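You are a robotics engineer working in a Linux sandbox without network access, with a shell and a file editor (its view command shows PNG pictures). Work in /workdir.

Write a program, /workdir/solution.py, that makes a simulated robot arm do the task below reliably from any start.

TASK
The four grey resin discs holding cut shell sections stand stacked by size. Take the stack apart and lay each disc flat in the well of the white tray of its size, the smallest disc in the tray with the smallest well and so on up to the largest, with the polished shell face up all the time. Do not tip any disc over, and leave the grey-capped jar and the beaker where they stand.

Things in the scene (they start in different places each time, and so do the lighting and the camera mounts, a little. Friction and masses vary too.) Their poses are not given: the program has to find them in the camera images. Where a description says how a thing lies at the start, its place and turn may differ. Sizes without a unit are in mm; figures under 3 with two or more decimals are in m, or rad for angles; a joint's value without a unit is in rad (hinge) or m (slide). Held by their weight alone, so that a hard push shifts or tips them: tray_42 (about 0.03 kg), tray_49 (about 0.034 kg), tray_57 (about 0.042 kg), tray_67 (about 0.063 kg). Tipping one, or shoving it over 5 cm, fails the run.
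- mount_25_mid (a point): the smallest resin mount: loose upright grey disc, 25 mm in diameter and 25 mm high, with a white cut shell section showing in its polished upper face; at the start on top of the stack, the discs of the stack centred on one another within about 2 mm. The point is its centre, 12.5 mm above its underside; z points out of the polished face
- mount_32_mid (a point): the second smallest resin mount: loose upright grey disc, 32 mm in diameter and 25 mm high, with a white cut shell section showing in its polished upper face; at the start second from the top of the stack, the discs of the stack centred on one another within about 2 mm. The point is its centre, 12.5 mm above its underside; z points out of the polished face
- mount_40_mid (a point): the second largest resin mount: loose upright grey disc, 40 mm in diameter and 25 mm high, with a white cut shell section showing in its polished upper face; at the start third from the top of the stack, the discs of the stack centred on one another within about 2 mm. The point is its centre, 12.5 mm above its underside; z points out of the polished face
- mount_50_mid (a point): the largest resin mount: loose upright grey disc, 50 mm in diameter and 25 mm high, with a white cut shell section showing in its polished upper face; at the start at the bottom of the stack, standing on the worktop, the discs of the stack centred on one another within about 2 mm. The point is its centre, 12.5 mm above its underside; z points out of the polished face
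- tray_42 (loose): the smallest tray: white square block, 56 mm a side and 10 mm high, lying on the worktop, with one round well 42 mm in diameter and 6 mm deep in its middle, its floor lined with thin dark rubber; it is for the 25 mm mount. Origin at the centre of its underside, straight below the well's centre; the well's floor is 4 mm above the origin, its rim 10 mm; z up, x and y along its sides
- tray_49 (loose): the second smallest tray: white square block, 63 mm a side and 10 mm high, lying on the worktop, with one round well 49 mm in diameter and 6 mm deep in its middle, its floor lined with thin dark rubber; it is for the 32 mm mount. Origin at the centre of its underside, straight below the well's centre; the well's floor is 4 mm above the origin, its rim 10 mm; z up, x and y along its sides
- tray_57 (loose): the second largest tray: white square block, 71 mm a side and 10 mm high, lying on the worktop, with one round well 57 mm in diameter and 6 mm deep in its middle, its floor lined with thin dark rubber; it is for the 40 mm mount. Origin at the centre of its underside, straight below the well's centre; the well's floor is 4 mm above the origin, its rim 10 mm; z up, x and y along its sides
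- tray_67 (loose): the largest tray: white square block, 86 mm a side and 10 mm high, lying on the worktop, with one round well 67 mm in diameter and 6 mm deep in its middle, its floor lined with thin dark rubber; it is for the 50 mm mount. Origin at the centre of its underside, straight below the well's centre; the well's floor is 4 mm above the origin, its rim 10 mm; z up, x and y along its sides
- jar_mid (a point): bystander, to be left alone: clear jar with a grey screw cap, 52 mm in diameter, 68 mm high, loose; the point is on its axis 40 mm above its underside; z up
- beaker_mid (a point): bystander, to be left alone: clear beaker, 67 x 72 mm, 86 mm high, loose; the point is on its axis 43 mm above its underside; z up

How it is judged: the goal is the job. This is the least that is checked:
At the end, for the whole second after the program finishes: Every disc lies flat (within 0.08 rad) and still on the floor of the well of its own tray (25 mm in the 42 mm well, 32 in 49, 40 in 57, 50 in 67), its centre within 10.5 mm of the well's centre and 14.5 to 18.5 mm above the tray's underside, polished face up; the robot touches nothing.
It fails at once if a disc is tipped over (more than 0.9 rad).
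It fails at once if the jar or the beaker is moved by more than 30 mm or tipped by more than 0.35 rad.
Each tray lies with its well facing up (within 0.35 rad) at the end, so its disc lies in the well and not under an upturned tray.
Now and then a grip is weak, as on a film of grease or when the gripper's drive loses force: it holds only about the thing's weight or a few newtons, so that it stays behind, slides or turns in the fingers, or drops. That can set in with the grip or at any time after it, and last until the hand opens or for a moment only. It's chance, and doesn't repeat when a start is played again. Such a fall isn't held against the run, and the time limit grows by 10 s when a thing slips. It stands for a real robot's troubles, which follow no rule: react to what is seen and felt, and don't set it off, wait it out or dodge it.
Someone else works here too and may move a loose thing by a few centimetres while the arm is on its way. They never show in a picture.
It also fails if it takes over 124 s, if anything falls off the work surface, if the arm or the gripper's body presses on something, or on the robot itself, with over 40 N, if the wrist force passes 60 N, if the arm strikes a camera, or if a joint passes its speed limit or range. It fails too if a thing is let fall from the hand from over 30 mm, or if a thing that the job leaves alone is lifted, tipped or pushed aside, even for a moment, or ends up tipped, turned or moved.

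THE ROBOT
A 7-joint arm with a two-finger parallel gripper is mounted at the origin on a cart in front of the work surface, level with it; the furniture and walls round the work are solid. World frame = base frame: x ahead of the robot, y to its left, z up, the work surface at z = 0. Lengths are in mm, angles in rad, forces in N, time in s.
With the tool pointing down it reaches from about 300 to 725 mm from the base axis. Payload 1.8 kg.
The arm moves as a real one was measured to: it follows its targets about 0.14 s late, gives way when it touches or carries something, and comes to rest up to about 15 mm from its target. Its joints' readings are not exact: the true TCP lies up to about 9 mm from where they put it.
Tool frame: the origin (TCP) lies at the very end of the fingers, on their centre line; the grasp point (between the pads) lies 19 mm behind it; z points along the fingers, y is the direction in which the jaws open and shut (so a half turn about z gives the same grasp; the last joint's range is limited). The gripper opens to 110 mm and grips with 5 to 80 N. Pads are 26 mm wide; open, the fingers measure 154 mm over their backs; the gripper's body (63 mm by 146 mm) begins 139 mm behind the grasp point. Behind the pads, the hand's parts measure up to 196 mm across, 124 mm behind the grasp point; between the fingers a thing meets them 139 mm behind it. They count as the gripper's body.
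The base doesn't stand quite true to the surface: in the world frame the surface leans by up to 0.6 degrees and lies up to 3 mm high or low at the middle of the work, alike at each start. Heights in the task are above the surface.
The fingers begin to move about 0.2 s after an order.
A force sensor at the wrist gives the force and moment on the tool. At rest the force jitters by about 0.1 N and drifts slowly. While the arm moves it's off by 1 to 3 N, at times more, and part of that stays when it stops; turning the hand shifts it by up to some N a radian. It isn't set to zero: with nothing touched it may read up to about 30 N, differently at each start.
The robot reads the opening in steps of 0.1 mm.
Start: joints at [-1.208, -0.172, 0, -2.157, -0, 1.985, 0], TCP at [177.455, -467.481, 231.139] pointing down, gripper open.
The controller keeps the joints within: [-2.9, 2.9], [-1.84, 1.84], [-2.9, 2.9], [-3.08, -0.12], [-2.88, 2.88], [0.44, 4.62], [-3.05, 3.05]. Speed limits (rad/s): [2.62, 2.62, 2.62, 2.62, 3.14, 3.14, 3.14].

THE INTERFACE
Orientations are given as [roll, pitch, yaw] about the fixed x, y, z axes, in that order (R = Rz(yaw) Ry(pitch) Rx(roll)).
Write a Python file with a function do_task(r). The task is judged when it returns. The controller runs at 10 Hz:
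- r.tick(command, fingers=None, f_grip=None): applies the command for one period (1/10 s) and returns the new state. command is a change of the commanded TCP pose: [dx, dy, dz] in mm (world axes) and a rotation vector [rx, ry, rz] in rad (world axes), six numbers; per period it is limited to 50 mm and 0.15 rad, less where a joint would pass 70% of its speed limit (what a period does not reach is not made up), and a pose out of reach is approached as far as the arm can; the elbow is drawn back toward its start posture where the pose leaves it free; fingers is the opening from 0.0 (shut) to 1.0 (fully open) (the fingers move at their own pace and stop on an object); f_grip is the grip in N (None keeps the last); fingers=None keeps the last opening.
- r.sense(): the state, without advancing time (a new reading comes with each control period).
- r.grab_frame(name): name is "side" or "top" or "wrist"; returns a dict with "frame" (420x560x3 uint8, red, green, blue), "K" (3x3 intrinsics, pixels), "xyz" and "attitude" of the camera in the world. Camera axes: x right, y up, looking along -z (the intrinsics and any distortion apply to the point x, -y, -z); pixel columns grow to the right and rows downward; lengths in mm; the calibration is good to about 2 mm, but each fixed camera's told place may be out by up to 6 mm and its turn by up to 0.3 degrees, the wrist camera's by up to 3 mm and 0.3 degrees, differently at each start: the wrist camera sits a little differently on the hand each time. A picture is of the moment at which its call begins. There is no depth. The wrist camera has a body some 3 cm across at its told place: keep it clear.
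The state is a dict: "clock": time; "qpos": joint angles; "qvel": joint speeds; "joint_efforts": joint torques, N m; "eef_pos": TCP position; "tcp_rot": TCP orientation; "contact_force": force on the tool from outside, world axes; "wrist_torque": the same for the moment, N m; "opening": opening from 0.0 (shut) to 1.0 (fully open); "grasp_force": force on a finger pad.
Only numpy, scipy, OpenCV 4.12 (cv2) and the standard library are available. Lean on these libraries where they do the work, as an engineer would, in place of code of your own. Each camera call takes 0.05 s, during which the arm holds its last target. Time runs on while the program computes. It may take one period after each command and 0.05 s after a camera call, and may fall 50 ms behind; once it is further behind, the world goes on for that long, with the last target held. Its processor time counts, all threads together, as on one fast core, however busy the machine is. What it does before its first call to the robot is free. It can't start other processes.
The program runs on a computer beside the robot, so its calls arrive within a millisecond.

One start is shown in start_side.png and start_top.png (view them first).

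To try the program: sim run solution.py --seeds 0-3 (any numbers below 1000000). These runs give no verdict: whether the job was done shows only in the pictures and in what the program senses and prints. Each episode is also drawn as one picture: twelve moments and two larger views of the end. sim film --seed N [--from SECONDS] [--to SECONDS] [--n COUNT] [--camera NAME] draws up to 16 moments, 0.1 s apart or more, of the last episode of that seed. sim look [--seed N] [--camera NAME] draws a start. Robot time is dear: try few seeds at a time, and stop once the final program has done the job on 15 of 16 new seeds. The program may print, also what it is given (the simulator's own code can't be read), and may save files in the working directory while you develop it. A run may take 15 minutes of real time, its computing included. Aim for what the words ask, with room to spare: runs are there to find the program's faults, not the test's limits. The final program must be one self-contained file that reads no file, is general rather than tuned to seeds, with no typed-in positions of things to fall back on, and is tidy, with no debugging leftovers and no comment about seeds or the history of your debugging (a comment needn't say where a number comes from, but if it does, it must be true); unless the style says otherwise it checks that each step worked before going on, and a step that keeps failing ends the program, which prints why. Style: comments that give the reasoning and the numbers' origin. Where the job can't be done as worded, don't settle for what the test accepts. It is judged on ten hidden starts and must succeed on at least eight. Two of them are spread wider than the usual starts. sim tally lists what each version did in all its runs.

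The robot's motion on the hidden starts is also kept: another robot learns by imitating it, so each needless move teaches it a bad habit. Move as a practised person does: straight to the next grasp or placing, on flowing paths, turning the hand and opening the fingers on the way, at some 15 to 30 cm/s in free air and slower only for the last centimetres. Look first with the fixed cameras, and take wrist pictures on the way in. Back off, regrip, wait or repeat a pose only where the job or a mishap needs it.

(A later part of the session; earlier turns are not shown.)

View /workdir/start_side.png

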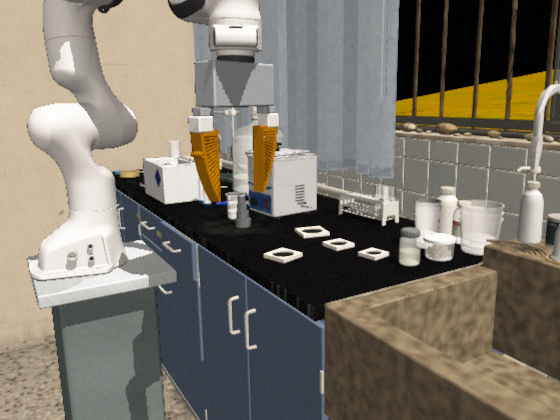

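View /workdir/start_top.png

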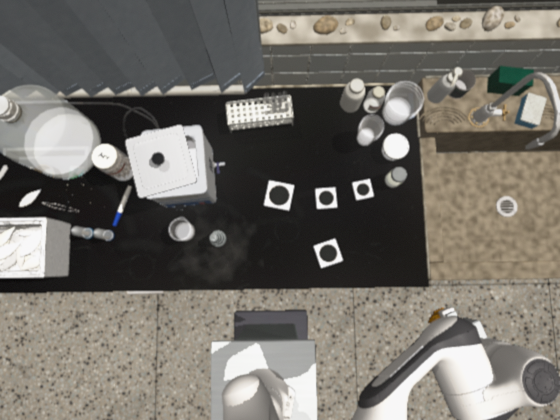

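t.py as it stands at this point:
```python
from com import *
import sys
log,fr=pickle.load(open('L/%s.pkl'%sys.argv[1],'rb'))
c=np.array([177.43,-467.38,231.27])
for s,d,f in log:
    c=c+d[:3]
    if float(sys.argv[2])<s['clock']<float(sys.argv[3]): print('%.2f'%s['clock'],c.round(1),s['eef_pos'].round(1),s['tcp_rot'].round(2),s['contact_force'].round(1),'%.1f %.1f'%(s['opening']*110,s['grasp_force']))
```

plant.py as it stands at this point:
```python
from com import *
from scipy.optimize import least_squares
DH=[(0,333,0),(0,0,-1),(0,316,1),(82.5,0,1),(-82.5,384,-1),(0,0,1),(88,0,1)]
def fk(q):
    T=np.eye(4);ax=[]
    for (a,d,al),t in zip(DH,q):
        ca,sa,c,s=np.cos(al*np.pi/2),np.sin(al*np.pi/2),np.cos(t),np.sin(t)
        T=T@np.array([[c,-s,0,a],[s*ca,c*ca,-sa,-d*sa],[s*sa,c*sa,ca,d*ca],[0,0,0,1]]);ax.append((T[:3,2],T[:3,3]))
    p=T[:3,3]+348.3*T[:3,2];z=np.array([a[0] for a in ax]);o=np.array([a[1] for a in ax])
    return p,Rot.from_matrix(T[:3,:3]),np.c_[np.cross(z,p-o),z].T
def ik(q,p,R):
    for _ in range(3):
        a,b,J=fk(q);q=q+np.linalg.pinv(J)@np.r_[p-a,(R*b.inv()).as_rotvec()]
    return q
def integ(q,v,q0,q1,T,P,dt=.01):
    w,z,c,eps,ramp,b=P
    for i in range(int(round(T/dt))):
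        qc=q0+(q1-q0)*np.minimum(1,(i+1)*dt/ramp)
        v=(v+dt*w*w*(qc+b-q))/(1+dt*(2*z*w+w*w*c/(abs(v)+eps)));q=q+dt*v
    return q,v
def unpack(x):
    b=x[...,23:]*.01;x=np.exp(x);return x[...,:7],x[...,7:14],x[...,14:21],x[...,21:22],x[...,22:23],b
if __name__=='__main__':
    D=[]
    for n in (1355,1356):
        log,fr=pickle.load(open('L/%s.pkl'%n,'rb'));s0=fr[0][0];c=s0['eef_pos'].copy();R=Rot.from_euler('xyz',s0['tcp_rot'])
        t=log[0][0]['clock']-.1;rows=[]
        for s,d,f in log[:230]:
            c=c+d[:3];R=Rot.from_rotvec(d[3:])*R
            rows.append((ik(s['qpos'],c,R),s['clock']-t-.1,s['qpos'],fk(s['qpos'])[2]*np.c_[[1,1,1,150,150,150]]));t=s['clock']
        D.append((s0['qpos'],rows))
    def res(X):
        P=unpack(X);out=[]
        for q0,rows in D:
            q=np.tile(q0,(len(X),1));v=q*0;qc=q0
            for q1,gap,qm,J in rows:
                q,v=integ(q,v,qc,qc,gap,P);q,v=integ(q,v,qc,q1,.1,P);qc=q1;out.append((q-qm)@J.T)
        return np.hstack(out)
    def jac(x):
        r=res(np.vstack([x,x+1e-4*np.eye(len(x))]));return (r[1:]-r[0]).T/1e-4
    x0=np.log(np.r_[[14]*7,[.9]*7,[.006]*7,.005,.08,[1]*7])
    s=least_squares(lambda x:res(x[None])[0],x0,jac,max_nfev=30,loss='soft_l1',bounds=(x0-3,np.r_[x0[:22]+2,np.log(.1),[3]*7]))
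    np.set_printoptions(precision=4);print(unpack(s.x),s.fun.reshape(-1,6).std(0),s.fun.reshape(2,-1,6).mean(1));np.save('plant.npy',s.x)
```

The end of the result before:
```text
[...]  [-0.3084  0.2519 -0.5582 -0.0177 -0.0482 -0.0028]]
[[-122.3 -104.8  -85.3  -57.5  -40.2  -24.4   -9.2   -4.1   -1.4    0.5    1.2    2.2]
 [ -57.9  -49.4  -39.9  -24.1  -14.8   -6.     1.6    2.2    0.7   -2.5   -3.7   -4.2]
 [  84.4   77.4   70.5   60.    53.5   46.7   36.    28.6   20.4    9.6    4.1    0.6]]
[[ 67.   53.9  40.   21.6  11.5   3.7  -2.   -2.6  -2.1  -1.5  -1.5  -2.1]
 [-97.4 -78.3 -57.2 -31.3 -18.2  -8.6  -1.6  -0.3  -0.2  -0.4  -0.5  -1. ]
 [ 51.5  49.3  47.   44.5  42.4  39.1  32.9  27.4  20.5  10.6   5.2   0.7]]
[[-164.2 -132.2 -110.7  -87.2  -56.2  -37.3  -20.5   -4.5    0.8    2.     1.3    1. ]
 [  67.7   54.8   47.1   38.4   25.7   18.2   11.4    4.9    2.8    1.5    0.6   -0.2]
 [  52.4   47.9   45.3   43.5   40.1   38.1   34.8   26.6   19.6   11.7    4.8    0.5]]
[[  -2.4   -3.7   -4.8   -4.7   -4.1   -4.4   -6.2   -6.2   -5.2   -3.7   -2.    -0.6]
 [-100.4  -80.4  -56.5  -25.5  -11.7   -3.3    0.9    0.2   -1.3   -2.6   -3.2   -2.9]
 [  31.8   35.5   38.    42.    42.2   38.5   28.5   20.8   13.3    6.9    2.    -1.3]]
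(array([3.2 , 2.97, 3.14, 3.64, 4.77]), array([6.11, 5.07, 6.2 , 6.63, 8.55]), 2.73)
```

```bash
cd /workdir; echo "    np.set_printoptions(precision=1);r=s.fun.reshape(2,-1,6);print(r[0,::4,0],r[0,::4,2],r[1,::4,0],r[1,::4,2],sep='\n')" >> plant.py; python3 plant.py | tail -12; python3 t.py 1355 0 30 | awk 'NR%6==0'
```

```text
(array([  9.6491,   8.2775,   8.9624,   9.6405, 103.4465,   9.1574,  14.4368]), array([0.6689, 0.91  , 0.5796, 1.0245, 4.5445, 0.9843, 0.8996]), array([0.0039, 0.0045, 0.0015, 0.006 , 0.0235, 0.0099, 0.0234]), array([0.0007]), array([0.1]), array([ 0.0058,  0.01  , -0.0041,  0.0024, -0.0013,  0.0054,  0.002 ])) [2.3798 1.3544 3.1491 0.7071 1.2404 1.0386] [[-0.1664 -0.2895  0.001  -0.1193  0.05   -0.0961]
 [-0.3084  0.2519 -0.5582 -0.0177 -0.0482 -0.0028]]
[ 0.1 -0.5 -4.1 -2.8 -0.8  0.4 -1.   1.4  3.5  2.3 -1.3 -1.2  0.7  0.4  2.2 -0.8 -0.4 -3.8 -2.1  0.6  0.2  1.  -2.6 -4.1  0.5  2.4 -1.2 -4.7 -1.2  0.3  2.   0.   0.
 -3.5 -1.  -0.1  0.1  3.4 -0.3 -3.  -1.1  2.4  3.8  1.2 -3.1  5.1  3.4  2.8  2.3  3.   1.  -2.1 -4.  -7.1 -4.5  0.3  1.6  0.1]
[ -0.3   1.4   2.2   3.1  -1.6  -1.3  -2.4   0.8  -0.1  -1.1  -1.4   7.6   7.9   1.6   1.6  -5.3  -3.8  -1.4   1.    2.8  -9.   -1.8  -1.1   1.5   1.4  -0.6   0.4  -2.5
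   6.8   6.7   1.4  -3.9  -4.9  -2.2  -0.7   5.2 -11.2  -0.6   0.4  -0.1   0.2   0.5  -0.2   2.2  -5.4  -1.3   0.5   0.6  -0.4  -2.4  -0.5  -1.7   2.7   1.3   2.6   3.7
  -0.3  -4.8]
[ 0.1 -0.8 -1.4  1.5 -1.2 -1.8 -2.2 -3.  -0.7  1.  -2.4 -0.8 -1.9  0.6  0.9  1.7  1.8  2.1  2.9  0.8 -0.3 -6.2 -1.8 -2.  -1.4  1.3 -0.5 -0.7 -0.1 -0.   1.4  0.1  0.8
  2.2  0.4 -2.1 -2.2 -2.2  4.2 -4.2 -3.6  0.5 -0.1  1.9  3.1  2.3 -2.   0.5  4.4  2.3  2.5  2.7  3.4 -1.  -1.8 -3.3 -3.9 -4. ]
[ -0.3   1.6  -0.1   2.1   2.7  -3.2  -2.7  -2.7  -0.    0.5  -1.6   3.8  -2.4   3.1  -0.7   0.    0.6   0.3  -2.5   0.2  -6.3  -5.2   1.2   1.4  -1.8   1.3  -1.6  -2.9
   1.7   1.1  -0.9   2.   -0.8  -1.7   0.6   0.3   5.7 -11.1  -0.1   3.8   2.8  -2.6   4.    2.4  -0.1   1.2  -3.4  -1.3   0.2   0.4   2.8  -0.4  -1.4  -4.6  -1.4  -1.5
   3.6 -14. ]
0.88 [ 248.9 -387.4  213.8] [ 225.4 -423.9  214.3] [ 3.14  0.02 -1.13] [ 0.9  3.  -8.8] 55.1 0.0
1.48 [ 351.5 -269.4  187.1] [ 331.3 -298.8  191.7] [ 3.14  0.   -0.99] [ 2.5  5.2 -6.8] 55.0 0.0
2.08 [ 458.8 -153.2  153.3] [ 425.1 -179.8  163.7] [ 3.14 -0.02 -0.85] [ 1.3  4.5 -7.8] 55.0 0.0
2.83 [555.2 -49.2 124. ] [533.  -58.1 132.7] [-3.13  0.   -0.72] [ 2.4  5.9 -7.4] 55.0 0.0
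3.48 [562.2 -48.9  91.1] [555.5 -47.7  89.8] [-3.14  0.01 -0.69] [ 1.8  4.9 -8.3] 55.0 0.0
4.08 [561.9 -48.   93.9] [557.6 -46.3  88.6] [ 3.14  0.   -0.69] [ 1.7  4.4 -7.8] 21.9 25.0
4.73 [520.3  -7.3 119.7] [552.4 -30.7 121.5] [ 3.13 -0.01 -0.64] [ 4.   2.7 -5.5] 21.9 25.0
5.48 [436.1  81.4  69.8] [450.9  74.1  66.5] [ 3.13  0.01 -0.27] [ 0.5  3.8 -8. ] 21.9 25.0
6.18 [438.7  86.7  30.8] [438.3  83.4  47.9] [-3.14 -0.01 -0.22] [ 0.9  4.  -6.5] 21.9 25.0
6.83 [445.8  85.5  14.1] [439.3  85.   16.2] [-3.13 -0.   -0.21] [ 1.2  4.2 -7.5] 21.9 25.0
7.43 [444.9  85.8  47. ] [444.2  86.   20.7] [-3.14  0.   -0.2 ] [ 1.   4.9 -8.7] 41.0 0.0
8.08 [434.7  86.4  73.4] [443.2  83.6  65.1] [ 3.13 -0.   -0.2 ] [ 1.4  4.7 -7.2] 55.0 0.0
8.73 [400.   81.8 153.5] [419.8  79.8 119.8] [ 3.12  0.01 -0.09] [ 2.9  4.5 -6.6] 55.0 0.0
9.43 [419.1  64.9 146.2] [402.3  71.6 153.5] [ 3.14 -0.01 -0.02] [ 0.7  5.1 -6.5] 61.7 0.0
10.18 [541.3 -32.6 106.2] [512.2 -11.1 116.4] [-3.13 -0.   -0.07] [ 1.1  5.4 -7.8] 62.0 0.0
10.83 [561.2 -49.3  66.4] [555.1 -45.7  66.9] [ 3.14  0.01 -0.09] [ 1.   3.8 -8.4] 62.0 0.0
11.43 [561.  -49.5  68.7] [556.3 -46.7  63.8] [ 3.14  0.01 -0.08] [ 1.1  4.3 -8.3] 29.0 25.0
12.03 [519.3 -88.1 104.3] [552.9 -61.   96.7] [-3.14 -0.   -0.11] [ 2.1  4.4 -7.9] 29.0 25.0
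12.78 [ 416.4 -198.2   70.4] [ 437.6 -182.7   68. ] [-3.14  0.01 -0.24] [-0.4  4.3 -7.7] 29.0 25.0
13.48 [ 410.3 -212.5   25.7] [ 408.8 -207.1   35.5] [ 3.14 -0.01 -0.27] [ 0.6  5.  -7.8] 29.0 25.0
14.08 [ 417.6 -215.6   14.2] [ 411.8 -212.3   16.2] [ 3.13 -0.01 -0.27] [ 1.3  4.5 -7.3] 29.0 25.0
14.73 [ 415.1 -212.9   50.1] [ 418.2 -214.    32.6] [ 3.14  0.   -0.27] [ 1.5  3.8 -7.1] 48.0 0.0
15.38 [ 404.8 -210.    74.7] [ 414.8 -210.8   67.8] [-3.13 -0.   -0.27] [ 1.4  4.  -7.7] 62.0 0.0
15.98 [ 371.7 -196.6  159.1] [ 389.9 -196.9  141. ] [-3.12  0.   -0.26] [ 1.6  4.2 -6.2] 62.0 0.0
16.63 [ 410.9 -166.1  136.2] [ 384.9 -181.2  149.4] [ 3.14 -0.01 -0.27] [ 1.   3.8 -7.3] 69.9 0.0
17.33 [535.1 -67.4  87.5] [499.3 -89.1  99.3] [ 3.13 -0.   -0.28] [ 1.3  4.  -8.3] 70.0 0.0
18.03 [561.7 -51.8  43.1] [554.9 -46.7  51.3] [-3.13  0.01 -0.29] [ 0.8  4.3 -7.7] 70.0 0.0
18.63 [561.1 -51.8  41.6] [556.4 -48.3  39. ] [-3.14  0.01 -0.29] [ 1.4  4.4 -7.6] 37.0 25.0
19.23 [556.7 -62.4  80.6] [561.1 -51.7  53.4] [ 3.14 -0.   -0.29] [ 0.3  5.5 -8.3] 37.0 25.0
19.88 [ 555.2 -209.4   75.4] [ 547.7 -185.2   80.9] [ 3.12 -0.01 -0.32] [-0.5  2.9 -8.8] 37.0 25.0
20.58 [ 563.1 -317.    50.4] [ 554.9 -309.4   57.9] [ 3.13  0.   -0.32] [ 2.1  3.2 -7.5] 37.0 25.0
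21.23 [ 567.5 -320.1   21.3] [ 559.5 -315.1   20.9] [ 3.14  0.01 -0.32] [ 2.4  4.4 -8.2] 37.0 25.0
21.83 [ 566.3 -320.6   29.7] [ 561.6 -320.1   20.7] [ 3.14  0.   -0.32] [ 1.9  4.9 -7.7] 55.9 0.0
22.48 [ 553.5 -314.5   70.8] [ 564.4 -319.8   59.6] [-3.14 -0.01 -0.32] [ 0.9  4.  -7.2] 69.7 0.0
23.13 [ 548.7 -260.3   69.3] [ 556.4 -294.5   61.1] [-3.12  0.01 -0.31] [ 1.4  3.3 -7. ] 79.8 0.0
23.83 [ 545.  -100.3   64.8] [ 555.6 -130.9   60.6] [-3.13  0.01 -0.29] [ 3.   3.6 -7.3] 80.0 0.0
24.53 [549.9 -54.3  23. ] [546.8 -46.5  35.6] [-3.14 -0.   -0.28] [ 0.8  3.8 -6.7] 80.0 0.0
25.18 [560.9 -52.   14.6] [554.5 -49.   14.6] [ 3.14 -0.   -0.28] [ 1.4  4.1 -7.8] 54.2 0.0
25.78 [561.  -53.7  44.8] [559.1 -50.6  19.6] [ 3.14 -0.01 -0.28] [ 1.2  5.2 -9.4] 47.0 25.0
26.48 [ 601.5 -162.7   62.4] [ 583.5 -136.3   70.7] [ 3.12 -0.01 -0.29] [ 1.8  4.5 -6.4] 47.0 25.0
27.18 [ 613.3 -170.5   23.6] [ 602.9 -170.9   20.8] [ 3.13  0.01 -0.29] [ 1.2  4.2 -8.4] 47.0 25.0
27.78 [ 610.3 -171.7   43.5] [ 610.5 -172.2   24.8] [ 3.14 -0.   -0.28] [ 1.2  5.2 -8. ] 65.9 0.0
28.43 [ 596.8 -169.5   80.8] [ 607.3 -174.3   77.2] [ 3.14 -0.01 -0.28] [ 0.9  4.2 -7. ] 66.1 0.0
```

```bash
cd /workdir; python3 - <<'E'
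s=open('plant.py').read()
s=s.replace("w,z,c,eps,ramp,b=P","w,z,c,eps,ramp,b,am=P")
s=s.replace("v=(v+dt*w*w*(qc+b-q))/(1+dt*(2*z*w+w*w*c/(abs(v)+eps)));q=q+dt*v","u=(v+dt*w*w*(qc+b-q))/(1+dt*(2*z*w+w*w*c/(abs(v)+eps)));v=v+dt*am*np.tanh((u-v)/dt/am);q=q+dt*v")
s=s.replace("x[...,23:]*.01","x[...,23:30]*.01").replace("x[...,22:23],b","x[...,22:23],b,x[...,30:]").replace("[1]*7])","[1]*7,[3]*7])").replace("[3]*7]))","[3]*7,[4]*7]))")
open('plant.py','w').write(s)
E
grep -n x0 plant.py; python3 plant.py
```

```text
41:    x0=np.log(np.r_[[14]*7,[.9]*7,[.006]*7,.005,.08,[1]*7,[3]*7])
42:    s=least_squares(lambda x:res(x[None])[0],x0,jac,max_nfev=30,loss='soft_l1',bounds=(x0-3,np.r_[x0[:22]+2,np.log(.1),[3]*7,[4]*7]))
(array([ 9.6925,  9.6201, 10.1475, 10.2554, 70.2734, 12.7657, 18.5773]), array([0.6686, 1.0544, 0.6464, 1.0839, 3.1498, 1.3527, 1.1727]), array([0.0039, 0.0045, 0.0016, 0.0064, 0.0235, 0.01  , 0.023 ]), array([0.0007]), array([0.1]), array([ 0.0055,  0.0102, -0.0038,  0.0022, -0.0014,  0.0059,  0.002 ]), array([ 1.8674,  1.2654,  1.0606,  2.9304, 11.8114,  1.0325,  2.4296])) [2.2811 1.3234 3.1188 0.7088 1.2524 1.0571] [[-0.2302 -0.3157 -0.0573 -0.1394  0.0512 -0.1029]
 [-0.2331  0.2576 -0.63   -0.0245 -0.075   0.0106]]
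[ 0.1 -0.4 -3.9 -2.4 -0.6  0.1 -1.1  1.4  3.1  1.9 -1.1 -1.4  0.3  0.8  2.3 -1.1 -0.7 -3.7 -1.9  2.5 -1.2  0.4 -2.5 -3.9  0.2  1.9 -1.7 -4.3 -1.   0.7  1.9 -0.3 -0.4
 -3.3 -0.9  0.1  0.7  0.7  0.4 -3.4 -0.8  2.   3.4  0.8 -3.   5.   3.4  3.   2.2  2.7  0.8 -2.  -3.6 -6.7 -4.5  0.7  1.2 -0.2]
[ -0.4   1.7   2.2   2.7  -2.2  -1.8  -2.5   1.   -0.   -1.   -1.1   7.3   7.4   1.2   1.5  -5.1  -3.7  -1.5   0.6   0.5  -8.6   0.2  -0.9   1.2   1.6  -0.7   0.5  -1.9
   6.5   6.3   1.2  -3.9  -4.8  -2.3  -1.1   4.2 -11.7   0.1   1.4  -0.5   0.4   0.7  -0.2   2.3  -5.9  -2.1   0.2   0.7  -0.3  -2.4  -0.3  -1.9   2.6   1.5   2.1   3.2
  -0.5  -4.7]
[ 0.1 -0.6 -1.4  1.7 -0.9 -1.4 -2.3 -3.3 -0.2  1.  -2.4 -0.7 -1.6  1.2  0.7  1.5  2.6  2.4  2.7  0.6 -0.4 -5.2 -1.8 -2.2 -1.5  1.3 -0.8 -1.  -0.5  0.3  2.   0.2  0.6
  2.   0.3 -1.8 -2.2 -1.8  4.1 -3.9 -3.3  0.6  0.   1.6  2.7  2.  -2.2  0.9  4.9  2.   2.7  3.1  3.6 -1.  -1.7 -3.1 -4.  -4.2]
[ -0.3   0.5  -0.4   1.7   2.4  -3.4  -3.1  -3.    0.    0.9  -1.6   4.3  -2.5   2.8  -1.1  -0.5   1.    0.7  -2.3   0.5  -5.7  -4.2   0.8   0.8  -2.5   0.9  -1.3  -2.9
   1.9   0.8  -0.7   2.   -0.5  -1.5   0.6   0.    5.7 -11.6  -0.2   4.1   2.5  -3.2   3.8   2.6  -0.    1.3  -3.1  -1.4   1.2   0.2   0.8  -0.2  -1.2  -4.5  -1.   -1.9
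   3.7 -14.2]
```

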